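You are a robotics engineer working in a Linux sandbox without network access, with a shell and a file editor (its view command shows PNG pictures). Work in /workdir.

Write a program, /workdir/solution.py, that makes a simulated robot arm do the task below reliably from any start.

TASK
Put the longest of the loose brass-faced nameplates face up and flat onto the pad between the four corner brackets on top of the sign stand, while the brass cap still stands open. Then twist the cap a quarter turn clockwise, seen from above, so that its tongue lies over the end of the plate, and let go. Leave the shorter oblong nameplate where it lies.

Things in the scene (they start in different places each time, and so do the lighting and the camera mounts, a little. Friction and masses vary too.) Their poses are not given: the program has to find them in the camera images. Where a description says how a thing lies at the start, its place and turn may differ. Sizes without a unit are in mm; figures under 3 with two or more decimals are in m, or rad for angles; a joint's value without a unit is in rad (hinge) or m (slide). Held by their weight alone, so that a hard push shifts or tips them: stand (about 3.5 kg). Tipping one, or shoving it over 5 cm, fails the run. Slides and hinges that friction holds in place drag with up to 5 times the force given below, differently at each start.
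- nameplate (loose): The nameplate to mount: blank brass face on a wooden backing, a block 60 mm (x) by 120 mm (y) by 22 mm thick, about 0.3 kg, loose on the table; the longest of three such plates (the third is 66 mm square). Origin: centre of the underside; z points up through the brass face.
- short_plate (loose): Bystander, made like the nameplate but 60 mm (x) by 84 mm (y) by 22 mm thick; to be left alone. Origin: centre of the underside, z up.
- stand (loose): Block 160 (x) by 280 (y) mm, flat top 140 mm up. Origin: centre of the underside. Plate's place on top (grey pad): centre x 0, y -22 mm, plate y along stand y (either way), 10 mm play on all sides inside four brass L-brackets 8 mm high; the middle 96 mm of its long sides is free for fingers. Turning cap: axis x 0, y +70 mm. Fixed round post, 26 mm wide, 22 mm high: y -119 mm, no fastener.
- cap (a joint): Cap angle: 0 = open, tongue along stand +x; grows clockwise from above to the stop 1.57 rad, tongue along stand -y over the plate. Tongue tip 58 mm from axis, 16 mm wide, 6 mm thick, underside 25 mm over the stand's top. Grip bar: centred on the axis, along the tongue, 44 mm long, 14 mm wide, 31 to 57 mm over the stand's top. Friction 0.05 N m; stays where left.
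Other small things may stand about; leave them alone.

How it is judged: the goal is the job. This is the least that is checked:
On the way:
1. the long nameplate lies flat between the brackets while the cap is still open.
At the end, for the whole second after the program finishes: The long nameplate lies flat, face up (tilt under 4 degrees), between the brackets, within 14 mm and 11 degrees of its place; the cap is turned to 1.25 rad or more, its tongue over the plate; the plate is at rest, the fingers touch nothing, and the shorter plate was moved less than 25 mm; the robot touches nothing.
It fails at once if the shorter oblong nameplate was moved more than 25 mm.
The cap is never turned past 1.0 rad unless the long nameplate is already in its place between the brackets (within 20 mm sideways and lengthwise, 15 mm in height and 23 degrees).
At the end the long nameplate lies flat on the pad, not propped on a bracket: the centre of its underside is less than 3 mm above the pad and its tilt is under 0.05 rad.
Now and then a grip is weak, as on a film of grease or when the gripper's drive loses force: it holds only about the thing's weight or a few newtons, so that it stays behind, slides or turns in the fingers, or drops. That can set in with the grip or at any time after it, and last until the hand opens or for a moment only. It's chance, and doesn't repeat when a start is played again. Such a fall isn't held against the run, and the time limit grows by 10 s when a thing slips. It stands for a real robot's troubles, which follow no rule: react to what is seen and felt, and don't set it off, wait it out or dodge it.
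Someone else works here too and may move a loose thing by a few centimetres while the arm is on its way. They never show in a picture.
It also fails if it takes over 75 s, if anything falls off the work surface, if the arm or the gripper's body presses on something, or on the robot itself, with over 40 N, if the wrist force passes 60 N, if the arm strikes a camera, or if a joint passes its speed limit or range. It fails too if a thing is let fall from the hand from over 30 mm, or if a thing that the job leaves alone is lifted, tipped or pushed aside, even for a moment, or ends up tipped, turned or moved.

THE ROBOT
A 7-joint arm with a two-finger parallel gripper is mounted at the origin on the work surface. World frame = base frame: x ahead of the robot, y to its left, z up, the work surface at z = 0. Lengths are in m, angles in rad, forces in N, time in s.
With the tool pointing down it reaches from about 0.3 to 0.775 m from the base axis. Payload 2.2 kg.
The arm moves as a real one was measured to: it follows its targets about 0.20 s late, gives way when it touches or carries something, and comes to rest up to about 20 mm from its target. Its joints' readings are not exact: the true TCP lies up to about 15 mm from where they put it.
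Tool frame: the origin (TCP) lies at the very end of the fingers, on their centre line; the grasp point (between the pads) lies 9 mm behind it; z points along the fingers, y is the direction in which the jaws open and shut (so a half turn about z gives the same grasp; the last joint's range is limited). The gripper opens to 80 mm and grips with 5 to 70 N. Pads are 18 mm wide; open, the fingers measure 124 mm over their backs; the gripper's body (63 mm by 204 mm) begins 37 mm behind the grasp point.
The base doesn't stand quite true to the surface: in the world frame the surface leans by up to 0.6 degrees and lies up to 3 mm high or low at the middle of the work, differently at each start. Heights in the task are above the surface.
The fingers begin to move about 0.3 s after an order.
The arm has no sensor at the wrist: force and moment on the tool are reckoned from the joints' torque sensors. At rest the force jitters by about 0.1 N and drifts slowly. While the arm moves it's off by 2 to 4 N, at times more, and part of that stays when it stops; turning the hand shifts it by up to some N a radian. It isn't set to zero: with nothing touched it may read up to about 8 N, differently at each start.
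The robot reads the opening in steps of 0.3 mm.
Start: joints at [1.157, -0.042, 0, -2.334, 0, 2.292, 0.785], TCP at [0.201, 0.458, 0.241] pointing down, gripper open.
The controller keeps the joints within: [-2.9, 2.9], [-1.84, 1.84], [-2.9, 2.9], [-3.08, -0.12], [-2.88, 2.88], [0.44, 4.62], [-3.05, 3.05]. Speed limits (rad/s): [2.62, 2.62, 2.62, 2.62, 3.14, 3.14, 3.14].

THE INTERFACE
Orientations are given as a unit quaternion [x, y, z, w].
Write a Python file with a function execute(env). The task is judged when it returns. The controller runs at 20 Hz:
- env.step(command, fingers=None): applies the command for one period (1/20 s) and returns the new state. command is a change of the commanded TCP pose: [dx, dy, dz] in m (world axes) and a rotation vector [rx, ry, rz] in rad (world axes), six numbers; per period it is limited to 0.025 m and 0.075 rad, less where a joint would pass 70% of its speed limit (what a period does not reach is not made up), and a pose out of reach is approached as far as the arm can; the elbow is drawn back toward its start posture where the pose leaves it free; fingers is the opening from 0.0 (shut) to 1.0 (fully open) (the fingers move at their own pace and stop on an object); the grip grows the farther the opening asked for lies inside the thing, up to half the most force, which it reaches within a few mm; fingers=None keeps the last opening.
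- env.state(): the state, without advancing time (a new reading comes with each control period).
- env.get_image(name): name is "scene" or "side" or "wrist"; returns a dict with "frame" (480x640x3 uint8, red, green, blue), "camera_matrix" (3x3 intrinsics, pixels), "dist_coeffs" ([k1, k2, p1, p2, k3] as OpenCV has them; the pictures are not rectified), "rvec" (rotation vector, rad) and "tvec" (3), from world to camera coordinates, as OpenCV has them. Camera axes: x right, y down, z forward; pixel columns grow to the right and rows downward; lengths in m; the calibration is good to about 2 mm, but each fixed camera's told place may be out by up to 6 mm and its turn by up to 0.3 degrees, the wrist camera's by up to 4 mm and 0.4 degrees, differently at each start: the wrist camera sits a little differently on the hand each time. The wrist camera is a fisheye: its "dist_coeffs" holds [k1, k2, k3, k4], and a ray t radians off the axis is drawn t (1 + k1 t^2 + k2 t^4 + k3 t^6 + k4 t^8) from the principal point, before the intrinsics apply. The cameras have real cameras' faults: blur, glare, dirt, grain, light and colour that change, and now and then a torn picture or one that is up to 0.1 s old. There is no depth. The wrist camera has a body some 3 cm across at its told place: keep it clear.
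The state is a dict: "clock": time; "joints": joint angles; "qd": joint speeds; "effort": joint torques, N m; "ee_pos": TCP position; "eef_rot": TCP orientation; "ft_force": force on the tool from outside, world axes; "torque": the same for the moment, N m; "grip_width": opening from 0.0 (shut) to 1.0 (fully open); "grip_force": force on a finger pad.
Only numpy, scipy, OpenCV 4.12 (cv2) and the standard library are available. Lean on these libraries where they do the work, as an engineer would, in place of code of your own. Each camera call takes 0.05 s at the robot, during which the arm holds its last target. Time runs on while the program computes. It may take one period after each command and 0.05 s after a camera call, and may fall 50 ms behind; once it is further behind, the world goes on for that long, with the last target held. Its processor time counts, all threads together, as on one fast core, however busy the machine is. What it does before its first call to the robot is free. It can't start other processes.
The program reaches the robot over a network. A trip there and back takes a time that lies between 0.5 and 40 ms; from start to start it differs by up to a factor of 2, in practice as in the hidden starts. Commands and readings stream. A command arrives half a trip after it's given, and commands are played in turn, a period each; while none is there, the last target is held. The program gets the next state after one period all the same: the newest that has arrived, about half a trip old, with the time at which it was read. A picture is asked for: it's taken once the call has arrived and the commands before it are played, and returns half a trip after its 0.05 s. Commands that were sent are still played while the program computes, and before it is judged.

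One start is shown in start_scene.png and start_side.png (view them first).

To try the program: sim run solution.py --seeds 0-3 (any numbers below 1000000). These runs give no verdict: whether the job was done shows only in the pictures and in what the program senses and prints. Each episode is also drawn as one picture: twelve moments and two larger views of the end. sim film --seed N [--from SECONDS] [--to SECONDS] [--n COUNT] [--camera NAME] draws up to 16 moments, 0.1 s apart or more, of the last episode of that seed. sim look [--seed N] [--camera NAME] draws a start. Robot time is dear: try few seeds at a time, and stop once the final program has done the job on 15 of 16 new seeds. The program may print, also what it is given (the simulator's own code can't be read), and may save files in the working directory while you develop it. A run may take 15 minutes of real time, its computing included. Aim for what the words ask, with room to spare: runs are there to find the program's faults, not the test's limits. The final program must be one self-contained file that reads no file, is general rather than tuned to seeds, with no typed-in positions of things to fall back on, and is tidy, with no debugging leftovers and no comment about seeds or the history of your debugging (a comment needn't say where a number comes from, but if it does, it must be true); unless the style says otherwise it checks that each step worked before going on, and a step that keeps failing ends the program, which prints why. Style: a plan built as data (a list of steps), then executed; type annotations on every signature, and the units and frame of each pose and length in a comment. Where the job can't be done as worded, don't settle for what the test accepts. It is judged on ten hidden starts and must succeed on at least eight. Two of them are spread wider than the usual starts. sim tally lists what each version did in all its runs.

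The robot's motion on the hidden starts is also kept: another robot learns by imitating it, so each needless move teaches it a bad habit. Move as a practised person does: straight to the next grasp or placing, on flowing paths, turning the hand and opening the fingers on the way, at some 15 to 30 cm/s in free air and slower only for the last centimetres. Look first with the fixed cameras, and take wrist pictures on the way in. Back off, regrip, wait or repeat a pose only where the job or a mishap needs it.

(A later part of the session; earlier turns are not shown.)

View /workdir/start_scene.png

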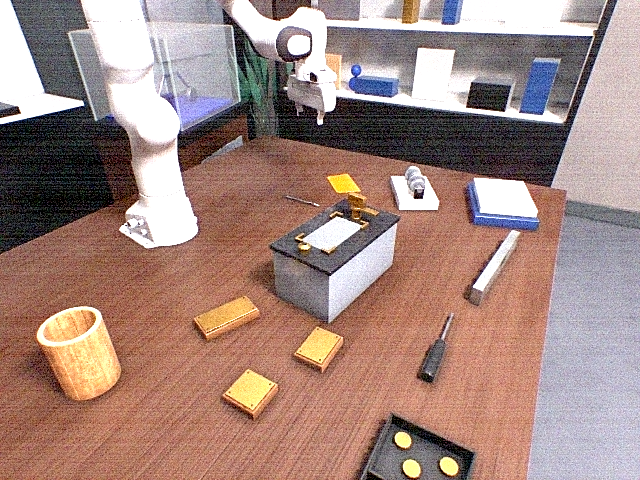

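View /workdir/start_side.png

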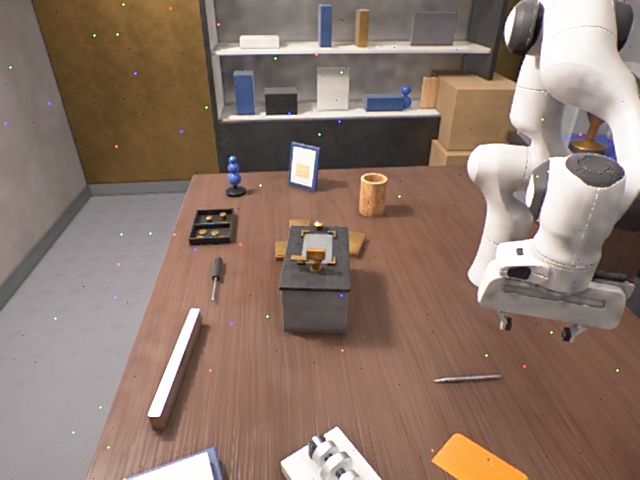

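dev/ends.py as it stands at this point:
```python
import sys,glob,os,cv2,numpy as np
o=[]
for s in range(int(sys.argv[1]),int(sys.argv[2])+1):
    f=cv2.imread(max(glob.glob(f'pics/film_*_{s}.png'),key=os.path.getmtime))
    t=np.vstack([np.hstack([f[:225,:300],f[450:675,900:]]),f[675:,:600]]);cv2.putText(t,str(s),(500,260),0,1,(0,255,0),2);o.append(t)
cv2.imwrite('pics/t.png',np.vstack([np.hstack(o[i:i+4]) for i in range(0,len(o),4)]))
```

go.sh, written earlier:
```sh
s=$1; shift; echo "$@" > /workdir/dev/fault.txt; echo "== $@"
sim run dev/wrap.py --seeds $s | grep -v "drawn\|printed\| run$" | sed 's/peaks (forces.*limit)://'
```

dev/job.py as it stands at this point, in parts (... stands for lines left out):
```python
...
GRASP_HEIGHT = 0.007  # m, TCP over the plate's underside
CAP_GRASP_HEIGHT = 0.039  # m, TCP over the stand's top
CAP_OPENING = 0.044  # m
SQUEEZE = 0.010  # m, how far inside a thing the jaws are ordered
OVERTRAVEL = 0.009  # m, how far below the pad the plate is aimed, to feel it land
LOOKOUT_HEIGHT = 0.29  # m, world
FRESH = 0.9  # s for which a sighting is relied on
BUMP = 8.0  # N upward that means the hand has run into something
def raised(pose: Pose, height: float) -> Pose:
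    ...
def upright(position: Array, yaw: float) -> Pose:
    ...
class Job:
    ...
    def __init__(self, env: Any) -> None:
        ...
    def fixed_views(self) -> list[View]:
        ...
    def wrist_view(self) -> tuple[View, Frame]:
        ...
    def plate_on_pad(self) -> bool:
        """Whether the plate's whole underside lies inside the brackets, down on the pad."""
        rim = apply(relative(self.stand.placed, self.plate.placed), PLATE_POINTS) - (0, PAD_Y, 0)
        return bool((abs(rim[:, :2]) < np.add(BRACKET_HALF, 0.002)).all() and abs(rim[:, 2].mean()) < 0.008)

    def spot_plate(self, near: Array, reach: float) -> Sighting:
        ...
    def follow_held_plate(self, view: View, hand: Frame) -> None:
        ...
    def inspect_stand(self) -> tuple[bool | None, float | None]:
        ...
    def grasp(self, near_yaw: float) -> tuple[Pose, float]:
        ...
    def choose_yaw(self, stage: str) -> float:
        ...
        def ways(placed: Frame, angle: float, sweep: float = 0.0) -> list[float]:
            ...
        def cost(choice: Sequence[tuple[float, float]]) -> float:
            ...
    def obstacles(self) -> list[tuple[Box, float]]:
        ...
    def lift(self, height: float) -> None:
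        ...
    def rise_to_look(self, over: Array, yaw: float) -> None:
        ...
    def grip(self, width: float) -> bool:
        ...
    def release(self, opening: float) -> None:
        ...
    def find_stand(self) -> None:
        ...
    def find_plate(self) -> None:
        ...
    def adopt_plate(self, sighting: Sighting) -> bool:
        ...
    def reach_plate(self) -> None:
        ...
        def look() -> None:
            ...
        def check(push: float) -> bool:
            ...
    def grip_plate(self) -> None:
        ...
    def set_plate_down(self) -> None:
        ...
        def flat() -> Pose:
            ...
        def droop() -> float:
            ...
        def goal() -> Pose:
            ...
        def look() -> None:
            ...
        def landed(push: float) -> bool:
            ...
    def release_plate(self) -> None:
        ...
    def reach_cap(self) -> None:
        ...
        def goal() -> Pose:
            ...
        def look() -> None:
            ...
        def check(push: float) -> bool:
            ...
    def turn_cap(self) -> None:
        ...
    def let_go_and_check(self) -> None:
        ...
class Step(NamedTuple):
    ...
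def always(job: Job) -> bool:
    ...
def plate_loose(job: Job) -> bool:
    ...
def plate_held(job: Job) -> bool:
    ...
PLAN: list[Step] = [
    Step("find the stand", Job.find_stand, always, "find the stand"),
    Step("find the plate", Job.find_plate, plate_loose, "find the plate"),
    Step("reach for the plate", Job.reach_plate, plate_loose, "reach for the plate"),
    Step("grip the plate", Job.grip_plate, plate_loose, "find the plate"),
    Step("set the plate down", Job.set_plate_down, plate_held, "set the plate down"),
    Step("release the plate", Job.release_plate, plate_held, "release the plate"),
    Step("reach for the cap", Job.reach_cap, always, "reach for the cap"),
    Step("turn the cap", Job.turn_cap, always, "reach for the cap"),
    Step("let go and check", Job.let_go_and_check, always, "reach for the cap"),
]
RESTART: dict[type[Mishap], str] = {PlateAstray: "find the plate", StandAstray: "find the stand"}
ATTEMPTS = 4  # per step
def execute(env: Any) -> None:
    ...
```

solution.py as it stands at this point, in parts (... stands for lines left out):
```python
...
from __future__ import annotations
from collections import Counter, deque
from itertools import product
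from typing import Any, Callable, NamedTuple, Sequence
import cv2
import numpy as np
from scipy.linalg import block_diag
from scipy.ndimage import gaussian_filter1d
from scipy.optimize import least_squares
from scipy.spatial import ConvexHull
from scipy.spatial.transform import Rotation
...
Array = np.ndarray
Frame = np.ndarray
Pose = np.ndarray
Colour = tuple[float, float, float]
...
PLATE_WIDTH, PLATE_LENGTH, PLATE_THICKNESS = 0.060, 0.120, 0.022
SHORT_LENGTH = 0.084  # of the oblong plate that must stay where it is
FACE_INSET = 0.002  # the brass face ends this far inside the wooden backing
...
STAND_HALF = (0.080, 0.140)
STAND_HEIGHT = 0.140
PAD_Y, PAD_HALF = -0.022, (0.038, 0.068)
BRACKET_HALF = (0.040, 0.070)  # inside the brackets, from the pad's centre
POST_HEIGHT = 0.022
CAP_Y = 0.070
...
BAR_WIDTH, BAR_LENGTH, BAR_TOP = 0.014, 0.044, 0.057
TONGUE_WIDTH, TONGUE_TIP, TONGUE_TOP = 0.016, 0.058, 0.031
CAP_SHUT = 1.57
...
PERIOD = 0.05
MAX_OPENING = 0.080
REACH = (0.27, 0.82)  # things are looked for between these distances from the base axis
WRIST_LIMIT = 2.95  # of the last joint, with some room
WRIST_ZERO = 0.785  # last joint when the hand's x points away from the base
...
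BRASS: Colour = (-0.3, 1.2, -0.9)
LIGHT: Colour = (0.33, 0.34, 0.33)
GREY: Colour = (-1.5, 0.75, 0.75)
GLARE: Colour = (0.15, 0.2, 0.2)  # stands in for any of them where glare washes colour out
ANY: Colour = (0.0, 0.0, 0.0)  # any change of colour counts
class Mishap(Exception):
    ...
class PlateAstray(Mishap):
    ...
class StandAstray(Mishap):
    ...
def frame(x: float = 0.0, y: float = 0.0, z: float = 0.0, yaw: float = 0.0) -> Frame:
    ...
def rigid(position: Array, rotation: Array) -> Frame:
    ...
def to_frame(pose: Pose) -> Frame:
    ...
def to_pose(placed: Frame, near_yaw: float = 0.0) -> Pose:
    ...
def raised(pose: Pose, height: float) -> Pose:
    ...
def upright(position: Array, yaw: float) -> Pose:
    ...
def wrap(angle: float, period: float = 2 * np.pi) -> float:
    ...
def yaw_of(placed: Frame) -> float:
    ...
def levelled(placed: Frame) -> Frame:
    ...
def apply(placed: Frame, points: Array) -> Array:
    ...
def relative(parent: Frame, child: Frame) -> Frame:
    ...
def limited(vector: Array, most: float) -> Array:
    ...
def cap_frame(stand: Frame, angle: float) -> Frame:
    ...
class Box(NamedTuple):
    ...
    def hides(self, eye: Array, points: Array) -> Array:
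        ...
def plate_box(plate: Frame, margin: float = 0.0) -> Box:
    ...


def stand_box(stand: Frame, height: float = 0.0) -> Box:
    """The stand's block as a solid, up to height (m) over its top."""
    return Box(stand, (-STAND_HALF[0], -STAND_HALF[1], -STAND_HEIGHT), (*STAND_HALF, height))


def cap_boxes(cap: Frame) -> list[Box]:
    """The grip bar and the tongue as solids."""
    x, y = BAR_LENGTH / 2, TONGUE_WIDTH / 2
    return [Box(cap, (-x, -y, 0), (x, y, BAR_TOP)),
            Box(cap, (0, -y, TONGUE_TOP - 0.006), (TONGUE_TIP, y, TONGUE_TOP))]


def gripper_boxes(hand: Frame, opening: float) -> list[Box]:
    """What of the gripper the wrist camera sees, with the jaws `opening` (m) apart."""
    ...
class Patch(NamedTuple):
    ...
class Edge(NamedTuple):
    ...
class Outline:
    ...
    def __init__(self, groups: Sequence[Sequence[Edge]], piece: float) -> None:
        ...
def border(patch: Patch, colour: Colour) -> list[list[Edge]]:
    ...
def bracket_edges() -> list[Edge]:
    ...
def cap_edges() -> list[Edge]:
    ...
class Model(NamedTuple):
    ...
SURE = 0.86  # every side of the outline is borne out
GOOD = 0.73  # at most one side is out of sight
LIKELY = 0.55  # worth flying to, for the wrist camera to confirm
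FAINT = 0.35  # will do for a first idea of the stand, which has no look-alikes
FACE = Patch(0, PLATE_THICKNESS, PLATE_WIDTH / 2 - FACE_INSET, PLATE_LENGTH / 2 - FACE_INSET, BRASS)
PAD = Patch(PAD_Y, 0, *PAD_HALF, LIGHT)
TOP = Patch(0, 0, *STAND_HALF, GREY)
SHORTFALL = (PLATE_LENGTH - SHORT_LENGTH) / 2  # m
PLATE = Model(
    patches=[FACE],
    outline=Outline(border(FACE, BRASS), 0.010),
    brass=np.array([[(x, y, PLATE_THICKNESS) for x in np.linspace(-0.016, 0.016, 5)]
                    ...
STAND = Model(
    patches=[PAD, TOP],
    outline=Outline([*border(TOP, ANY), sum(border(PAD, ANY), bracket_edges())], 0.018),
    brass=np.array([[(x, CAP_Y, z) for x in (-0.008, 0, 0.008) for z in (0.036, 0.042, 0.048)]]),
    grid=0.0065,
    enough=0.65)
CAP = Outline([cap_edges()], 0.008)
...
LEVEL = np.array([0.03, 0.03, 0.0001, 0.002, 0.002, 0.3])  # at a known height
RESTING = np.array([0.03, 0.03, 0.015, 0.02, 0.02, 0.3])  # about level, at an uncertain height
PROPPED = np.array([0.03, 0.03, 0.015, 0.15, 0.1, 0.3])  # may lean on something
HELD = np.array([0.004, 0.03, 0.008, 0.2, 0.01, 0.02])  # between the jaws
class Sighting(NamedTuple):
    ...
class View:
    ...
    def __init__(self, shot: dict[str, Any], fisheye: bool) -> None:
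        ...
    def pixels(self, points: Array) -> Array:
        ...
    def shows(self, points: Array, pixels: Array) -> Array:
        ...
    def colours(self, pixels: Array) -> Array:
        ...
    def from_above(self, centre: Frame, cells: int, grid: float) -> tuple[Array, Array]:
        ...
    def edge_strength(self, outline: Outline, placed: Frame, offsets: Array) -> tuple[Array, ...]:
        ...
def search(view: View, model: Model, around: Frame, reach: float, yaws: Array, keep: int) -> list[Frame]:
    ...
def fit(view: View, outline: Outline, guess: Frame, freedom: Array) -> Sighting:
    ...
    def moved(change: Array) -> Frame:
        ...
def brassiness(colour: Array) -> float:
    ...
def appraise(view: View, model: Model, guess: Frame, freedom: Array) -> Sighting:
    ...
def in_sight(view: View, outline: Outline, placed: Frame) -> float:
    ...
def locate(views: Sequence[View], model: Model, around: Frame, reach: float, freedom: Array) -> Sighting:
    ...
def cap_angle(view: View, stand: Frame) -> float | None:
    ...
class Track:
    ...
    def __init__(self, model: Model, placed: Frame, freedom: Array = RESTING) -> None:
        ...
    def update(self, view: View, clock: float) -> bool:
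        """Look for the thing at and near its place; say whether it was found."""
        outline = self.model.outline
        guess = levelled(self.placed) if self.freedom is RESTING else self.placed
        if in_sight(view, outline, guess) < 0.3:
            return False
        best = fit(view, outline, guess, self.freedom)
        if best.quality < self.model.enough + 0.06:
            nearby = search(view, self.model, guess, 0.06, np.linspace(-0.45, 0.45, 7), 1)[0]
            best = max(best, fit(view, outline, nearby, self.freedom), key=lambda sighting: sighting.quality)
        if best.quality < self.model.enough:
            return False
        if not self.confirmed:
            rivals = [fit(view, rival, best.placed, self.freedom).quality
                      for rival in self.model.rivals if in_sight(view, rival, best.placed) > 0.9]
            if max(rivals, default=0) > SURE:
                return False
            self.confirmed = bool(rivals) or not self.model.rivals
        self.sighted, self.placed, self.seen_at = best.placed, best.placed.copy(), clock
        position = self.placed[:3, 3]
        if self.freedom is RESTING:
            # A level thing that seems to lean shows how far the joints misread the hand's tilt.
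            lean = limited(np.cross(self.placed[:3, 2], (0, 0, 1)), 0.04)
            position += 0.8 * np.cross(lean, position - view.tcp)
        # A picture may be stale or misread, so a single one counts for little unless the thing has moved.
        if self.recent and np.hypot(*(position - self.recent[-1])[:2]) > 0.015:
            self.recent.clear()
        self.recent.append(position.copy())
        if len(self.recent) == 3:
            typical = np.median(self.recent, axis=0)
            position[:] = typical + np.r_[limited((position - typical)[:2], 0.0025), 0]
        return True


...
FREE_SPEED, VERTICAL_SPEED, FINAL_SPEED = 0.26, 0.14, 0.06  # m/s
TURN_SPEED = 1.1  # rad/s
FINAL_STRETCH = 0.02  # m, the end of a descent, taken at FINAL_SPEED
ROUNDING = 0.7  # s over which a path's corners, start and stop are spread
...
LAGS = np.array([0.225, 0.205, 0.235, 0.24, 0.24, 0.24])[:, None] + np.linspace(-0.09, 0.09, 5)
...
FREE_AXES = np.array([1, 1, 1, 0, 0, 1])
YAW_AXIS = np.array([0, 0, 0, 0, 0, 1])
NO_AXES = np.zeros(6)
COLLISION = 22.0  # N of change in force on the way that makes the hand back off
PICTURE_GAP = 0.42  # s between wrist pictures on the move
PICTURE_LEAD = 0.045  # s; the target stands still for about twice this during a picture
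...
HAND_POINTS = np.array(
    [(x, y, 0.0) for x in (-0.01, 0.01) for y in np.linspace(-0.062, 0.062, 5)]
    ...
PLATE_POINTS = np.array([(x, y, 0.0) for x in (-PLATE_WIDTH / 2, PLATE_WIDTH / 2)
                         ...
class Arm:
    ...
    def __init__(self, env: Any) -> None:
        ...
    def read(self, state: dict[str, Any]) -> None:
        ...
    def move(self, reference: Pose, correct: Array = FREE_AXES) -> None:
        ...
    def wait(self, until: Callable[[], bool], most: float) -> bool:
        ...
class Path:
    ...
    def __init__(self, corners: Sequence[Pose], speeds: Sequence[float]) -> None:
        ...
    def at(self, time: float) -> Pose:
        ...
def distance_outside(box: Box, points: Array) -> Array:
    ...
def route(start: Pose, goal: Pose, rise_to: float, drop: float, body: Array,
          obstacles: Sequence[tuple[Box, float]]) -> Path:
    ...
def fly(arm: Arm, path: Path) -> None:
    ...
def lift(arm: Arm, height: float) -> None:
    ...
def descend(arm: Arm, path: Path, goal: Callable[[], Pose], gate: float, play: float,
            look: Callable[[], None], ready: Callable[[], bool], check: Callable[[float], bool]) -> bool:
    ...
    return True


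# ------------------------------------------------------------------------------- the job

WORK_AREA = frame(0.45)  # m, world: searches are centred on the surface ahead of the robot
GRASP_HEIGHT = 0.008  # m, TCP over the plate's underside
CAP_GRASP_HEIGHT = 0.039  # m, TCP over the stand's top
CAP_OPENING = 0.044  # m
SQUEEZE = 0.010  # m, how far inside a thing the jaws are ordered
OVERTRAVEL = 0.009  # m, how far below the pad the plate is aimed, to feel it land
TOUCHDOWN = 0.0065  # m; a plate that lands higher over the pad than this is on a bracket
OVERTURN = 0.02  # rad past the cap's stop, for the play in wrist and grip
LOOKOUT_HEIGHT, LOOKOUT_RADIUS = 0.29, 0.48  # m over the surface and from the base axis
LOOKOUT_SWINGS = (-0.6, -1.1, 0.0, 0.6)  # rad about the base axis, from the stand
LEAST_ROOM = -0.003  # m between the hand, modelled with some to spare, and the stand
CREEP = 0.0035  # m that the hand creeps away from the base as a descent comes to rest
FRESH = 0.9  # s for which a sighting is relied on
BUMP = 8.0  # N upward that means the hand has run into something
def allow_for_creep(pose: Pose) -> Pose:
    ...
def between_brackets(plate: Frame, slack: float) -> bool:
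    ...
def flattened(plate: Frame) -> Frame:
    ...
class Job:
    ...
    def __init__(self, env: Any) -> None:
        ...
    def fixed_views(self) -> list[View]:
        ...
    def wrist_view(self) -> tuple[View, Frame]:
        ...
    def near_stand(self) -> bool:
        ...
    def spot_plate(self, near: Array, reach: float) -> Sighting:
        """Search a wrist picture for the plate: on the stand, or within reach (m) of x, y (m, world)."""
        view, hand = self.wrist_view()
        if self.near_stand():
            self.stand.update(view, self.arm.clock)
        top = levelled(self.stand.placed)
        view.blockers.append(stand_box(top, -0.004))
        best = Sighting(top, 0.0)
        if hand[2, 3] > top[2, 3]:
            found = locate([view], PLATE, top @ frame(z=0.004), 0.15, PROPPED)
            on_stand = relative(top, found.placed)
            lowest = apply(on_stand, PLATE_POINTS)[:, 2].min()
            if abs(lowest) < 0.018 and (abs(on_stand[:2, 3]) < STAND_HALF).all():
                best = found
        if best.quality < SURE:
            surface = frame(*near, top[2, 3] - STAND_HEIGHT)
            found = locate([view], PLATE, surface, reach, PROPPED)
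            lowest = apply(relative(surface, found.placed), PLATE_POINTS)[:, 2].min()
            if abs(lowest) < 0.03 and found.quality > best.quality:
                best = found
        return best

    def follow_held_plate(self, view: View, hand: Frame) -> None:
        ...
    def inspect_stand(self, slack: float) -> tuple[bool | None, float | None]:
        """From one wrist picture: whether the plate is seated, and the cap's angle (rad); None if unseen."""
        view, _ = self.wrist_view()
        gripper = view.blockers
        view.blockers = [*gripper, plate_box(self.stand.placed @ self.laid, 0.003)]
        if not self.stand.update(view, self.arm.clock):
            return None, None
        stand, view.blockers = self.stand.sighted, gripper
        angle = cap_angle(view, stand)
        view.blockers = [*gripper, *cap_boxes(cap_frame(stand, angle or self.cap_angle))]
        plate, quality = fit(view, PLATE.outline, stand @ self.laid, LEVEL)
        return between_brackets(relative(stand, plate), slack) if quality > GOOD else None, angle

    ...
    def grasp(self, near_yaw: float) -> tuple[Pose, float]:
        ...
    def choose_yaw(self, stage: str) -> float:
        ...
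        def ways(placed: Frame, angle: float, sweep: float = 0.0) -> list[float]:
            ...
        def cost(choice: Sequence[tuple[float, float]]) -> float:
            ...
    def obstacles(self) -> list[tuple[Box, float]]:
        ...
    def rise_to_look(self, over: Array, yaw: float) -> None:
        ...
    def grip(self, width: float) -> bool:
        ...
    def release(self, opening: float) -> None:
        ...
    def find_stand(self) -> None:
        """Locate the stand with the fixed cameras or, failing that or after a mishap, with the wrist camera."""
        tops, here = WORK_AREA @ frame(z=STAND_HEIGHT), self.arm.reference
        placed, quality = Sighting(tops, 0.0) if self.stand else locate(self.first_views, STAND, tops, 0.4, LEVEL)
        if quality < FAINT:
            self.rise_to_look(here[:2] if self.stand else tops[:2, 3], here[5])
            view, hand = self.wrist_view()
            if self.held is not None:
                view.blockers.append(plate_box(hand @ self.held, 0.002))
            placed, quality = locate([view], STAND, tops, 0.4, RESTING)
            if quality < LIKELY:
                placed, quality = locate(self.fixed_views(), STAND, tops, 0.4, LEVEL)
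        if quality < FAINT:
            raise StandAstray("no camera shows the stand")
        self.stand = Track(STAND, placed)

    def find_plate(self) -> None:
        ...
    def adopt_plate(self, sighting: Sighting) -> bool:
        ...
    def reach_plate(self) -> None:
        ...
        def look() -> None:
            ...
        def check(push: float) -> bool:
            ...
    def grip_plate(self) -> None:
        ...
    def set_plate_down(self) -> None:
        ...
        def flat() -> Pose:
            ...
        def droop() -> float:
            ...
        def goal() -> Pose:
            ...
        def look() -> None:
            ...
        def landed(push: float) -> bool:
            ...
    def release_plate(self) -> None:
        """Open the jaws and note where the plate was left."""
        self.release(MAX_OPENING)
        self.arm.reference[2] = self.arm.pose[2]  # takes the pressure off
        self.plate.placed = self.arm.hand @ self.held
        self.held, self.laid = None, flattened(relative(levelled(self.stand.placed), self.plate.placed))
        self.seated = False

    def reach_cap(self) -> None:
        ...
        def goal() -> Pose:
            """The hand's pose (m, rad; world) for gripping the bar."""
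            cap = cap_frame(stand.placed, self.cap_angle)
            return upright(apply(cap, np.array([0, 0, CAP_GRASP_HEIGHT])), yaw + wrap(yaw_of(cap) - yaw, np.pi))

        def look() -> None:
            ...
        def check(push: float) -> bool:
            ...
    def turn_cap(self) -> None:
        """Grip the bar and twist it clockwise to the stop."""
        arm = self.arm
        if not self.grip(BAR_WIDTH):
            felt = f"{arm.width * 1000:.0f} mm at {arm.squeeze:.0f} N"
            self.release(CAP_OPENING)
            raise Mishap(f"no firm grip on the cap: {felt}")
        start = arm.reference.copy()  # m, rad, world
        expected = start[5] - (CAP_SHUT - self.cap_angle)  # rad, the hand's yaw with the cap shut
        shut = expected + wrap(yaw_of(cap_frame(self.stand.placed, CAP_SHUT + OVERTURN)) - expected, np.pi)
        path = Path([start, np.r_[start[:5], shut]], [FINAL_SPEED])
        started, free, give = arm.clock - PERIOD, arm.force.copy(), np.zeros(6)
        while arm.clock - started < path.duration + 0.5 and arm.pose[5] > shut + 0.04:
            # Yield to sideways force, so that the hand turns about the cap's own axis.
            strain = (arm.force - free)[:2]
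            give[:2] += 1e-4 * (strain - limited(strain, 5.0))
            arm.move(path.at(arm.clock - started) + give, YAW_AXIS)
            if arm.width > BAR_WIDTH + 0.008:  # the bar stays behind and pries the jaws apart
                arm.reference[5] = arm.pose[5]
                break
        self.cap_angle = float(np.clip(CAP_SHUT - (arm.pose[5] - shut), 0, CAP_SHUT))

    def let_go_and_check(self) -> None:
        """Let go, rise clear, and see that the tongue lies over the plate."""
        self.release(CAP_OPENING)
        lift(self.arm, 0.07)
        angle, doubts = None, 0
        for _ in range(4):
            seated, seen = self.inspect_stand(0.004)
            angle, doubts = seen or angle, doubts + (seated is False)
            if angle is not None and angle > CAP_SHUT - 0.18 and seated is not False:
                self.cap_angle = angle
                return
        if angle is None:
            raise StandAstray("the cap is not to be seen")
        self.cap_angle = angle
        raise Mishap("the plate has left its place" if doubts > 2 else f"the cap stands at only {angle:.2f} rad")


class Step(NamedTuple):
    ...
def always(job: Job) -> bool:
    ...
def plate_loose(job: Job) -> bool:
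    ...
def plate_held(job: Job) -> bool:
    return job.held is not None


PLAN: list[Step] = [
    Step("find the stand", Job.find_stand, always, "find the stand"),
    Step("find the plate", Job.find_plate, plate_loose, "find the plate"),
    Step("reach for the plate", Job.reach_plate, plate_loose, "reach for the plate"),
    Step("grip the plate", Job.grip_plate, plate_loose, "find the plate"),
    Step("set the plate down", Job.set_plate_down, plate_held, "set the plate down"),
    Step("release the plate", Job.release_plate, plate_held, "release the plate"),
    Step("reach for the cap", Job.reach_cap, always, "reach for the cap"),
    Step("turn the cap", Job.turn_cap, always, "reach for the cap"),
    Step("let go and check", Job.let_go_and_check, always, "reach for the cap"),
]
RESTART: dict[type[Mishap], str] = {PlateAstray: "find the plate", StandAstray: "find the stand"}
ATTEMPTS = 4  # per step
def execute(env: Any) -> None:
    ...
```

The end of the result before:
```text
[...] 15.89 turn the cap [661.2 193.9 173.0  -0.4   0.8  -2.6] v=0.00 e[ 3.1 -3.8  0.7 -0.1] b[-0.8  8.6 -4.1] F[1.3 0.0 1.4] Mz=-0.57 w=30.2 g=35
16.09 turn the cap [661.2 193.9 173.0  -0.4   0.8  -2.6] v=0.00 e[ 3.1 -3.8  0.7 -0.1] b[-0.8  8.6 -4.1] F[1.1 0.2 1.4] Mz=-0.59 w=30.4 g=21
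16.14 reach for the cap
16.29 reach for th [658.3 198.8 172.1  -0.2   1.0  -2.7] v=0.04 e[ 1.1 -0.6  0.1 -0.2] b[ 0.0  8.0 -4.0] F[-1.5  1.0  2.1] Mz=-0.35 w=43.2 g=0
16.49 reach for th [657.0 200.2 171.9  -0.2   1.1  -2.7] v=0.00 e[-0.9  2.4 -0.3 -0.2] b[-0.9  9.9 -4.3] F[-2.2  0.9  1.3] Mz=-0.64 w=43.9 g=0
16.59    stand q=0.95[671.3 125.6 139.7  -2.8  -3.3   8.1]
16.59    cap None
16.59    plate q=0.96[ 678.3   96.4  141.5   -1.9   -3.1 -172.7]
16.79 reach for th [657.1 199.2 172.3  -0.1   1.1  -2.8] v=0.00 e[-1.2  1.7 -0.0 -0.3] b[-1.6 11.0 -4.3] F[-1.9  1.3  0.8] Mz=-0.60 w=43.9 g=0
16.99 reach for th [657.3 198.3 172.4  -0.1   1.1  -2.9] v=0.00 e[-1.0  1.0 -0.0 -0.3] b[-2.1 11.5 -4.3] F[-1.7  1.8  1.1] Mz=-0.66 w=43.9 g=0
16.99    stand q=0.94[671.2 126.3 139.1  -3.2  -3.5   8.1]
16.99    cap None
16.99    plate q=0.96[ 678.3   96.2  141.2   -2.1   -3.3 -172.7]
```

```bash
cd /workdir && cat > dev/mis.py <<'E'
import sys,pickle;sys.path.insert(0,'.')
from solution import *
np.set_printoptions(precision=1,suppress=True,linewidth=200)
o=[]
for k,t in (('4473265',10.62),('4473265',11.02),('4473265',14.0),('4240364',11.15)):
    log,ims,ev=pickle.load(open(f'data/run_{k}.pkl','rb'))
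    n,im,ph,j=min([m for m in ims if m[0]=='wrist' and m[3]],key=lambda m:abs(m[3]['clock']-t))
    fr=cv2.imdecode(im['frame'],1);v=View(dict(im,frame=fr),True);hand=v.camera@np.linalg.inv(j['mount'])
    v.blockers=[*gripper_boxes(hand,j['width']),plate_box(j['plate'],.003)]
    s=fit(v,STAND.outline,levelled(j['stand']),RESTING);print(to_pose(j['stand'])*np.r_[[1e3]*3,[57]*3],s.quality,to_pose(s.placed)*np.r_[[1e3]*3,[57]*3])
    fr=cv2.resize(fr[100:360,150:560],None,fx=2.4,fy=2.4,interpolation=cv2.INTER_CUBIC)
    for P,c in((levelled(j['stand']),(0,255,0)),(s.placed,(255,0,0))):
        p=apply(P,STAND.outline.points[:,2]);q=v.pixels(p)
        for a in q[v.shows(p,q)]: cv2.circle(fr,tuple(((a-(150,100)+.5)*2.4).astype(int)),2,c,-1)
    o.append(fr)
cv2.imwrite('pics/t.png',np.vstack([np.hstack(o[:2]),np.hstack(o[2:])])[...,::-1])
E
python3 dev/mis.py
```

View /workdir/pics/t.png

```text
[670.  121.5 141.3  -0.1  -2.3   4.9] 0.8550840260804012 [672.6 121.7 141.   -0.5  -2.3   8. ]
[670.7 120.5 141.9   0.1  -2.3   8.2] 0.910121298018022 [672.1 123.  140.   -1.4  -2.1   8.1]
[670.9 124.5 139.1  -2.1  -2.1   8.2] 0.9000748161186559 [671.3 125.9 138.6  -2.9  -3.5   8. ]
[602.9 134.9 140.2  -0.5  -2.1   5. ] 0.94711223780658 [603.7 141.4 134.8  -4.2  -1.9   5.2]
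```

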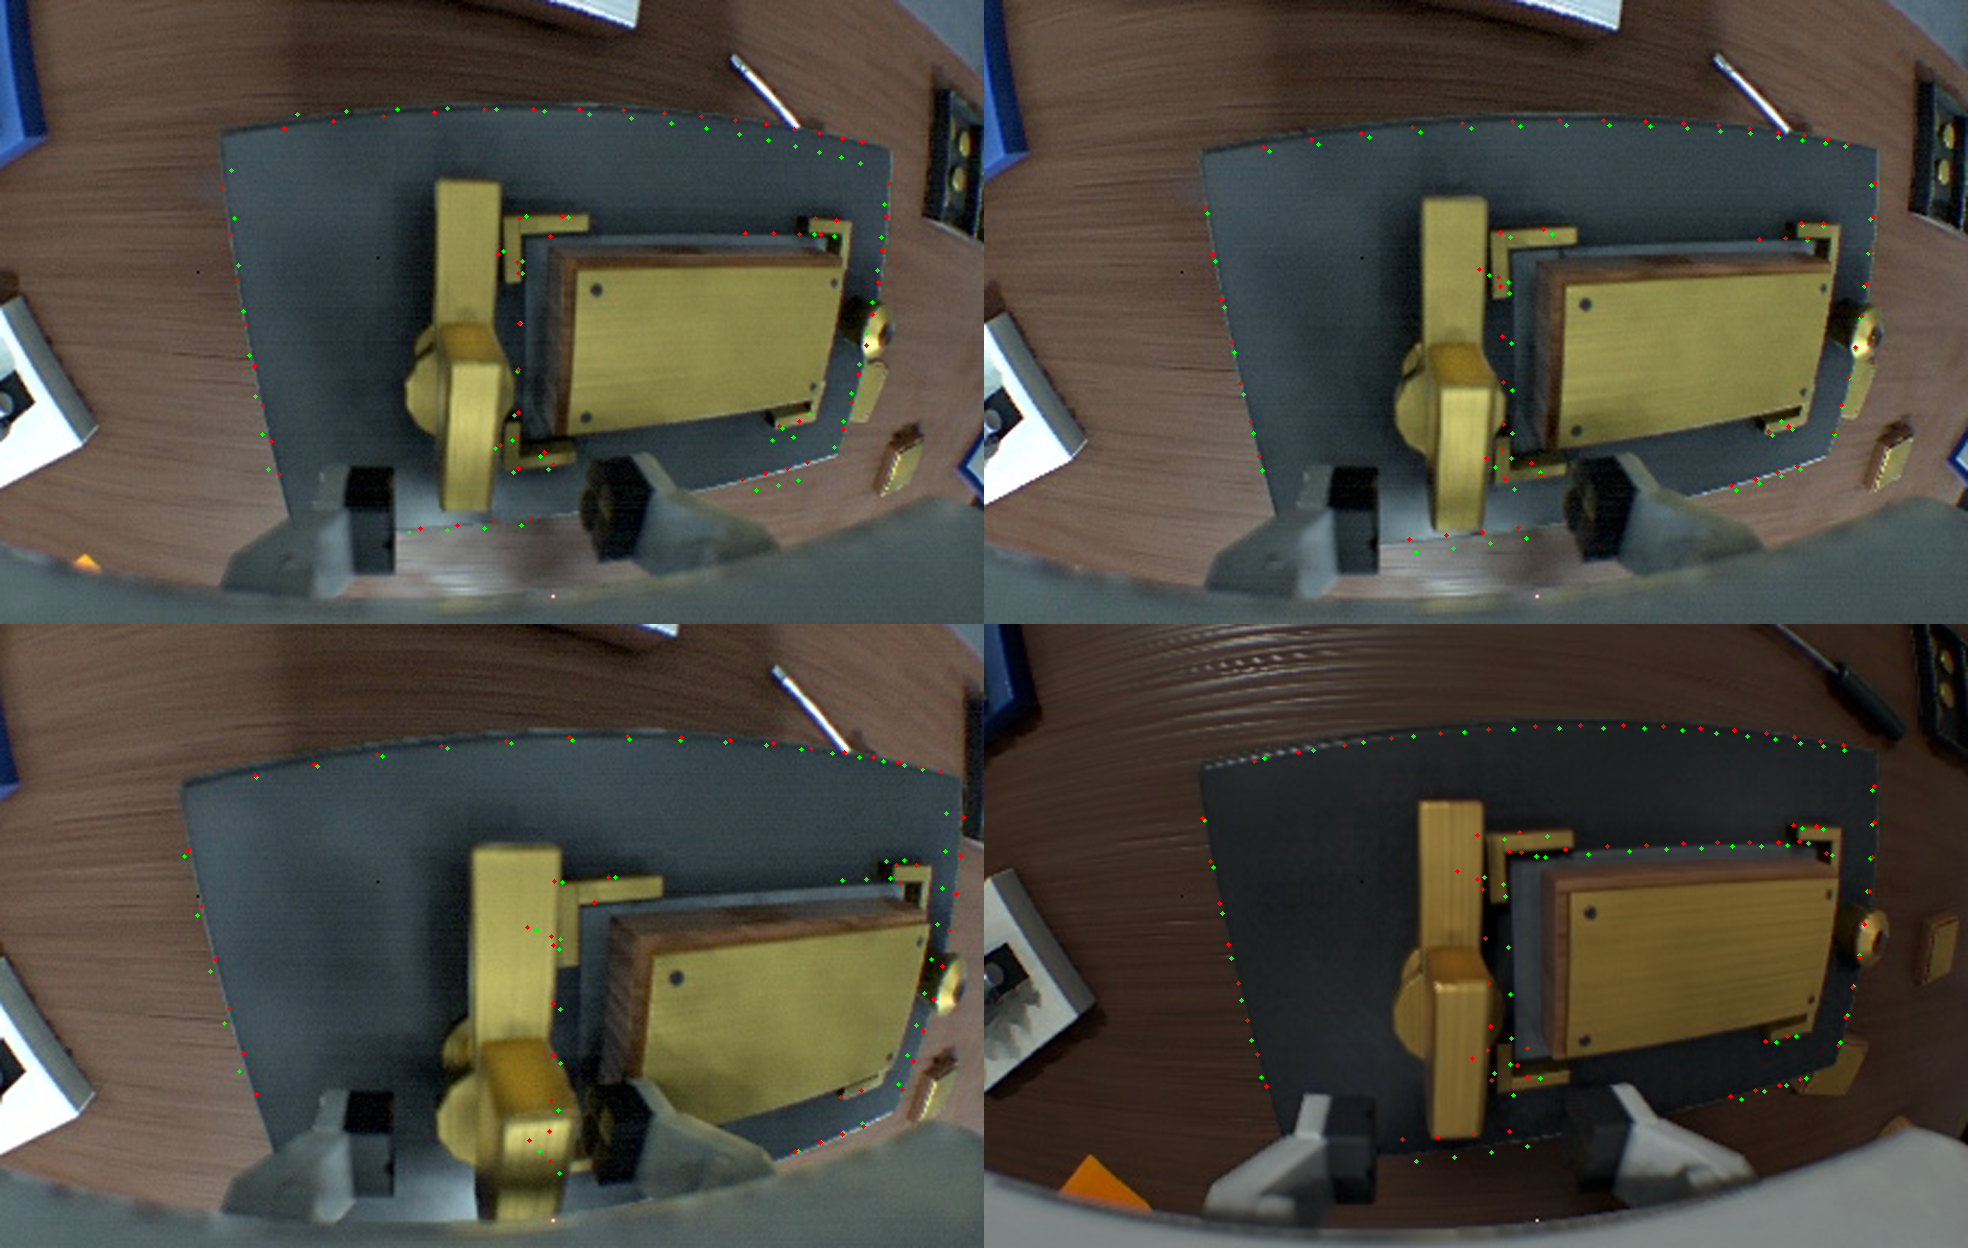

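```bash
cd /workdir && python3 - <<'E'
s=open('solution.py').read()
def rep(a,b,n=1):
    global s
    assert s.count(a)==n,(a,s.count(a))
    s=s.replace(a,b)
rep('''def cap_boxes(cap: Frame) -> list[Box]:
    """The grip bar and the tongue as solids."""
    x, y = BAR_LENGTH / 2, TONGUE_WIDTH / 2
''','''def cap_boxes(cap: Frame, margin: float = 0.0) -> list[Box]:
    """The grip bar and the tongue as solids, widened by margin (m)."""
    x, y = BAR_LENGTH / 2 + margin, TONGUE_WIDTH / 2 + margin
''')
rep('(TONGUE_TIP, y, TONGUE_TOP))]','(TONGUE_TIP + margin, y, TONGUE_TOP))]')
open('solution.py','w').write(s)
E
cat > dev/seat2.py <<'E'
import sys,pickle,glob,os;sys.path.insert(0,'.')
from solution import *
np.set_printoptions(precision=2,suppress=True,linewidth=200)
M=(None,.004,.008,.012);D={m:[] for m in M};Q={m:[] for m in M}
for k in sorted(glob.glob('data/run*'),key=os.path.getmtime):
    if '4236645' in k: continue
    log,ims,ev=pickle.load(open(k,'rb'));R={m:[] for m in M}
    last=max([m[3]['clock'] for m in ims if m[2]=='set the plate down'],default=99)
    for n,im,ph,j in ims:
        if ph in('reach for the cap','let go and check') and n=='wrist' and j['clock']>last:
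            v=View(dict(im,frame=cv2.imdecode(im['frame'],1)),True);hand=v.camera@np.linalg.inv(j['mount']);g=gripper_boxes(hand,j['width'])
            for m in M:
                v.blockers=[*g,plate_box(levelled(j['plate']),.003)]+([] if m is None else cap_boxes(cap_frame(levelled(j['stand']),j['cap']),m))
                s=fit(v,STAND.outline,levelled(j['stand']),RESTING);Q[m].append(s.quality)
                if s.quality>.65:
                    v.blockers=[*g,*cap_boxes(cap_frame(s.placed,j['cap']))];r=relative(levelled(j['stand']),j['plate'])
                    p=fit(v,PLATE.outline,s.placed@flattened(r),LEVEL)
                    R[m].append(np.r_[apply(s.placed,np.array([0,CAP_Y,.04])),relative(s.placed,p.placed)[:2,3]]*1e3)
    for m in M:
        if R[m]: D[m]+=list(abs(R[m]-np.median(R[m],0)))
for m in M: print(m,len(D[m]),'q10',np.percentile(Q[m],[2,10]),'mean',np.mean(D[m],0),'p95',np.percentile(D[m],95,0),'max',np.max(D[m],0))
E
OMP_NUM_THREADS=1 python3 dev/seat2.py
```

```text
None 186 q10 [0.66 0.73] mean [1.35 1.24 1.21 0.48 1.15] p95 [3.97 4.23 3.76 1.35 5.05] max [ 6.9   6.61  9.03  4.07 21.8 ]
0.004 186 q10 [0.65 0.74] mean [1.28 1.15 1.05 0.47 0.87] p95 [3.77 3.67 3.43 1.32 2.42] max [ 6.69  6.71  5.67  4.75 21.95]
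0.008 183 q10 [0.61 0.74] mean [1.29 1.15 1.17 0.42 0.93] p95 [3.81 3.59 3.76 1.18 2.71] max [ 6.27  6.13  7.2   4.85 21.96]
0.012 182 q10 [0.57 0.74] mean [1.3  1.31 1.25 0.46 1.07] p95 [4.27 3.8  3.93 1.12 3.19] max [ 6.42  8.49  7.95  7.07 22.19]
```

```bash
cd /workdir && python3 - <<'E'
s=open('solution.py').read()
def rep(a,b,n=1):
    global s
    assert s.count(a)==n,(a,s.count(a))
    s=s.replace(a,b)
rep('''plate_box(self.stand.placed @ self.laid, 0.003)]
''','''plate_box(self.stand.placed @ self.laid, 0.003),
                         *cap_boxes(cap_frame(self.stand.placed, self.cap_angle), 0.005)]
''')
rep('''        guess = levelled(self.placed) if self.freedom is RESTING else self.placed
''','''        guess = self.placed
''')
rep('''        self.sighted, self.placed, self.seen_at = best.placed, best.placed.copy(), clock
        position = self.placed[:3, 3]
        if self.freedom is RESTING:
''','''        self.sighted, self.seen_at = best.placed, clock
        position = best.placed[:3, 3].copy()  # m, world
        if self.freedom is RESTING:
''')
rep('np.cross(self.placed[:3, 2], (0, 0, 1))','np.cross(best.placed[:3, 2], (0, 0, 1))')
rep('''        self.recent.append(position.copy())''','''        self.recent.append(position)''')
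rep('''            position[:] = typical + np.r_[limited((position - typical)[:2], 0.0025), 0]
''','''            position = typical + np.r_[limited((position - typical)[:2], 0.0025), 0]
        self.placed = rigid(position, best.placed[:3, :3])
        if self.freedom is RESTING:
            self.placed = levelled(self.placed)
''')
rep('''        outline = self.model.outline
        guess = self.placed
''','''        outline, guess = self.model.outline, self.placed
''')
rep('Track(STAND, placed)','Track(STAND, levelled(placed))')
rep('top = levelled(self.stand.placed)','top = self.stand.placed')
rep('relative(levelled(self.stand.placed), self.plate','relative(self.stand.placed, self.plate')
rep('CAP_GRASP_HEIGHT = 0.039','CAP_GRASP_HEIGHT = 0.041')
rep('''            return upright(apply(cap, np.array([0, 0, CAP_GRASP_HEIGHT])), yaw + wrap(yaw_of(cap) - yaw, np.pi))
''','''            grip = apply(cap, np.array([0, 0, CAP_GRASP_HEIGHT]))
            return allow_for_creep(upright(grip, yaw + wrap(yaw_of(cap) - yaw, np.pi)))
''')
rep('''"""The hand's pose (m, rad; world) for gripping the bar."""''','''"""Where the descent onto the bar is aimed (m, rad; world)."""''')
rep('''            self.release(CAP_OPENING)
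            raise Mishap(f"no firm''','''            self.release(CAP_OPENING)
            lift(arm, 0.04)
            raise Mishap(f"no firm''')
open('solution.py','w').write(s)
E
sh dev/go.sh 107 | tee /tmp/o; python3 dev/show.py 4473265 7 17 5 | cut -c1-150;  sh dev/go.sh 22
```

```text
== 
seed 107: ran (16.55 s, 0.16 s of it while the program computed)
   {'wrist_N': 10.62, 'joint_speed': 0.53}
    Done at 15.1 s: plate between the brackets, cap at 1.56 rad.
    rel [ 4.2 -2.  -0.8] last [ 4.1 -1.2 -0.7]
    err [ 2.2 -1.1  0.3] worst2.5 slow1 [ 6.1  0.7 -0.5] worst6.1 slow0 [2.3 2.  0.4] worst3.0 slow8
    log 4473265 0.0 0.0 0.0 4.4 4.7 7.8 8.2 11.6 13.9
7.12 set the plat [649.6  79.0 224.4  -0.5  -0.2 103.4] v=0.20 e[-4.1 -1.9 -3.1  0.7] b[-20.2   4.3   0.8] F[-0.3  2.6 -0.3] Mz=0.57 w=59.4 g=35
7.17    plate q=0.81[ 664.7   91.4  211.6   -2.1   -0.4 -168.9]
7.17    stand q=0.84[676.7 123.0 138.4   0.7  -1.9   7.0]
7.47 set the plat [675.3 102.7 181.0  -1.0   1.2  97.9] v=0.11 e[ 2.5  2.6 -5.8  0.3] b[-18.3   6.6  -3.2] F[ 0.4  0.6 -0.3] Mz=0.07 w=59.4 g=35
7.72 set the plat [677.3 100.7 153.9  -1.3   1.5  97.0] v=0.09 e[ 5.3  1.7 -2.3 -0.1] b[-15.0   7.9  -5.7] F[ 1.1  2.0 -0.5] Mz=0.60 w=59.4 g=35
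7.82 release the plate
7.97 release the  [679.2  99.9 147.9  -1.0   1.1  96.8] v=0.01 e[ 7.6  0.6  6.2 -0.2] b[-12.4   7.9  -4.9] F[0.2 1.4 5.4] Mz=0.73 w=59.4 g=35
8.22 release the  [679.2 100.1 147.2  -0.8   1.1  96.7] v=0.01 e[ 8.1  0.8  8.7 -0.2] b[-12.4   7.9  -4.9] F[-6.5  0.3 10.9] Mz=0.39 w=62.1 g=5
8.22 reach for the cap
8.47 reach for th [677.3 100.7 149.1  -0.5   1.2  96.6] v=0.01 e[ 5.8  1.2  7.6 -0.4] b[-7.8  8.7  1.3] F[0.7 0.7 1.9] Mz=0.31 w=79.6 g=0
8.72 reach for th [678.2 101.6 153.3  -0.3   0.8  96.2] v=0.05 e[ 6.2  1.9 -4.7 -0.4] b[-4.1 10.0 -2.0] F[-0.2  1.2  1.6] Mz=0.27 w=80.1 g=0
8.97 reach for th [678.4 105.2 183.4   0.1  -0.0  90.2] v=0.14 e[ 8.1 -0.9 -5.6 -0.7] b[ 1.3  9.8 -6.2] F[0.6 0.7 1.4] Mz=0.32 w=80.1 g=0
9.07    stand q=0.84[675.9 122.2 141.9  -0.0  -1.6   7.7]
9.07    cap 0.06011277338572216
9.07    plate q=0.94[ 682.9   99.9  142.0   -0.1   -1.6 -173.1]
9.32 reach for th [668.6 129.5 211.7   0.2  -0.1  73.9] v=0.08 e[0.7 1.3 4.4 1.6] b[ 3.2  9.3 -3.1] F[-0.6  1.4  1.2] Mz=-0.00 w=80.1 g=0
9.47    stand q=0.85[675.5 122.0 141.0   0.4  -2.8   7.5]
9.47    cap 0.06410931926757471
9.47    plate q=0.95[ 683.4   98.9  141.3    0.3   -2.8 -172.5]
9.66 reach for th [662.2 148.1 219.2  -0.5  -0.1  53.0] v=0.07 e[-3.2 -1.9 -3.2  5.3] b[ 1.3 10.1 -3.8] F[-1.2  1.9  0.7] Mz=-0.30 w=73.8 g=0
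9.86    stand q=0.97[675.1 121.0 142.6   0.9  -3.3   7.6]
9.86    cap 0.049942406663031784
9.86    plate q=0.93[ 682.6   99.0  142.7    0.8   -3.3 -173.1]
10.00 reach for th [658.1 168.0 226.2  -0.4  -0.0  30.7] v=0.08 e[-4.8 -2.2 -2.5  5.2] b[-2.0  9.0 -5.6] F[0.4 0.2 1.1] Mz=0.05 w=44.9 g=0
10.25 reach for th [655.7 181.9 229.5  -0.3  -0.1  16.5] v=0.04 e[-5.3 -0.5  2.6  5.4] b[-5.8  8.1 -4.1] F[-1.7  0.3  1.4] Mz=-0.50 w=43.9 g=0
10.25    stand q=0.97[673.3 122.3 140.5  -1.3  -1.6   8.0]
10.25    cap 0.12820770080827057
10.25    plate q=0.97[ 681.1   96.6  141.3   -1.3   -1.6 -172.7]
10.59 reach for th [653.7 187.6 216.7  -0.7   0.8   5.4] v=0.03 e[-6.5 -1.1  3.8  0.8] b[-10.8   7.4  -0.6] F[-2.1  0.8  1.6] Mz=-0.56 w=43.9 g=0
10.64    stand q=0.95[673.1 121.1 142.3  -0.2  -2.2   8.2]
10.64    cap 0.07322631307182657
10.64    plate q=0.97[ 680.7   97.8  142.6   -0.2   -2.3 -172.8]
10.94 reach for th [657.7 189.3 211.7  -0.9   0.8   4.0] v=0.01 e[-1.2 -2.1  0.5 -0.8] b[-12.3   5.6  -0.2] F[-1.9  0.2  2.0] Mz=-0.44 w=43.9 g=0
11.04    stand q=0.96[672.9 121.1 142.1  -0.2  -2.2   8.2]
11.04    cap 0.07280505392211394
11.04    plate q=0.97[ 680.5   97.7  142.4   -0.3   -2.2 -172.7]
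11.29 reach for th [657.7 192.1 201.6  -0.7   1.1   3.8] v=0.05 e[-0.0  2.1  2.7 -0.3] b[-12.3   6.7   1.2] F[-2.1  0.4  0.0] Mz=-0.42 w=43.9 g=0
11.54 reach for th [659.7 191.7 187.1  -0.6   1.2   3.7] v=0.06 e[ 1.9  2.2  0.6 -0.3] b[-11.2   8.1   1.5] F[-1.4  1.1  3.2] Mz=-0.48 w=43.9 g=0
11.59 turn the cap
11.79 turn the cap [660.4 191.2 181.2  -0.3   1.3   3.6] v=0.00 e[ 3.0  1.5 -1.4 -0.4] b[-10.4   8.6   1.5] F[-1.3  2.1  2.3] Mz=-0.63 w=27.7 g=0
12.04 turn the cap [660.4 193.4 181.0  -0.1   1.2   3.7] v=0.00 e[ 3.0  3.7 -1.4 -0.3] b[-10.4   8.6   1.5] F[-2.7  2.1  4.5] Mz=-0.70 w=13.7 g=35
12.29 turn the cap [660.4 193.4 181.0  -0.0   1.3   3.0] v=0.00 e[ 3.0  3.7 -1.5 -0.3] b[-10.4   8.6   1.5] F[-3.2  1.7  4.2] Mz=-0.41 w=13.7 g=35
12.54 turn the cap [660.4 193.6 181.0   0.0   1.2  -4.1] v=0.00 e[ 3.0  3.8 -1.4 -0.1] b[-10.4   8.6   1.5] F[-2.3  2.9  3.7] Mz=-0.17 w=13.7 g=35
12.79 turn the cap [660.5 194.3 181.1  -0.0   1.1 -17.9] v=0.00 e[ 3.2  4.3 -1.3  0.6] b[-10.4   8.6   1.5] F[-1.3  2.2  0.3] Mz=-0.05 w=13.7 g=35
13.04 turn the cap [660.8 195.0 181.2   0.1   1.0 -33.8] v=0.00 e[ 3.5  4.7 -1.3  0.7] b[-10.4   8.6   1.5] F[-2.5  2.5  0.2] Mz=-0.17 w=13.7 g=35
13.29 turn the cap [661.3 195.5 181.2   0.2   0.9 -49.9] v=0.00 e[ 4.0  5.0 -1.2  0.3] b[-10.4   8.6   1.5] F[-2.7  2.6  0.1] Mz=-0.04 w=13.7 g=36
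13.54 turn the cap [661.9 196.0 181.3   0.2   0.7 -65.7] v=0.00 e[ 4.6  5.0 -1.1  0.1] b[-10.4   8.6   1.5] F[-2.0  3.7  0.4] Mz=0.01 w=13.7 g=36
13.79 turn the cap [662.4 196.1 181.3   0.1   0.5 -78.0] v=0.00 e[ 5.3  4.6 -1.1  0.5] b[-10.4   8.6   1.5] F[-1.3  3.5 -0.5] Mz=0.12 w=13.7 g=36
13.89 let go and check
14.04 let go and c [662.6 196.2 181.4   0.1   0.4 -82.6] v=0.00 e[ 5.6  4.2 -1.0  0.3] b[-10.4   8.6   1.5] F[-1.1  3.5 -0.9] Mz=0.16 w=13.7 g=36
14.29 let go and c [662.7 196.0 181.3   0.1   0.4 -83.4] v=0.01 e[ 5.6  4.0 -1.1 -0.3] b[-10.4   8.6   1.5] F[-3.4  2.1  2.0] Mz=0.23 w=16.5 g=0
14.54 let go and c [662.7 194.7 180.4   0.1   0.5 -84.0] v=0.01 e[ 5.7  2.7 -1.9 -1.2] b[-6.0 10.8  0.3] F[-3.0  3.7  1.7] Mz=-0.14 w=40.2 g=0
14.79 let go and c [663.3 193.5 187.9  -0.0   0.2 -83.5] v=0.08 e[ 6.5  1.4 -6.7 -0.8] b[-2.2 11.7 -3.7] F[-2.2  3.3  1.1] Mz=-0.21 w=43.9 g=0
15.04 let go and c [658.1 192.8 227.4   0.2   0.2 -83.0] v=0.19 e[ 2.4  0.7 -5.6 -0.2] b[-0.3 12.2 -7.9] F[-1.1  2.4  0.6] Mz=-0.23 w=43.9 g=0
15.14    stand q=0.91[673.0 122.5 142.6  -1.0  -2.4   7.6]
15.14    cap 1.563445436375037
15.14    plate q=0.96[ 680.2  100.1  143.2   -1.0   -2.4 -173.1]
== 
seed 22: ran (16.45 s, 0.15 s of it while the program computed)
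   {'wrist_N': 8.24, 'joint_speed': 0.39}
    Done at 15.0 s: plate between the brackets, cap at 1.57 rad.
    rel [ 3.2 -2.6  0.5] last [ 3.5 -1.8  0.5]
    err [2.4 0.7 1.9] worst2.7 slow1 [ 4.2 -1.1  3.6] worst4.6 slow2 [-1.8 -0.7 -1.8] worst5.9 slow2
    log 4240364 0.0 0.0 0.0 4.6 4.9 8.3 8.7 11.5 13.8
```

```bash
cd /workdir && awk 'length>120{print FILENAME": "FNR}' solution.py; md5sum solution.py; sim run solution.py --seeds 200-203 | grep -v "drawn\|printed" | sed 's/peaks (forces.*limit)://'; python3 dev/ends.py 200 203
```

View /workdir/pics/t.png

```text
e8f551edadca579d51d21bec7b8df956  solution.py
seed 200: ran (18.66 s, 0.25 s of it while the program computed)
   {'wrist_N': 17.38, 'joint_speed': 0.39}
    10.3 s, reach for the cap: could not line up over the cap
    Done at 17.3 s: plate between the brackets, cap at 1.56 rad.
seed 201: ran (15.62 s, 0.18 s of it while the program computed)
   {'wrist_N': 7.54, 'joint_speed': 0.48}
    Done at 14.2 s: plate between the brackets, cap at 1.56 rad.
seed 202: ran (19.37 s, 0.45 s of it while the program computed)
   {'wrist_N': 13.16, 'joint_speed': 0.49}
    10.6 s, reach for the cap: could not line up over the cap
    Done at 18.0 s: plate between the brackets, cap at 1.56 rad.
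seed 203: ran (18.45 s, 0.33 s of it while the program computed)
   {'wrist_N': 13.6, 'joint_speed': 0.43}; upsets: ['nameplate was moved 23 mm at 4.1 s']
    Done at 17.0 s: plate between the brackets, cap at 1.61 rad.
4 run
```

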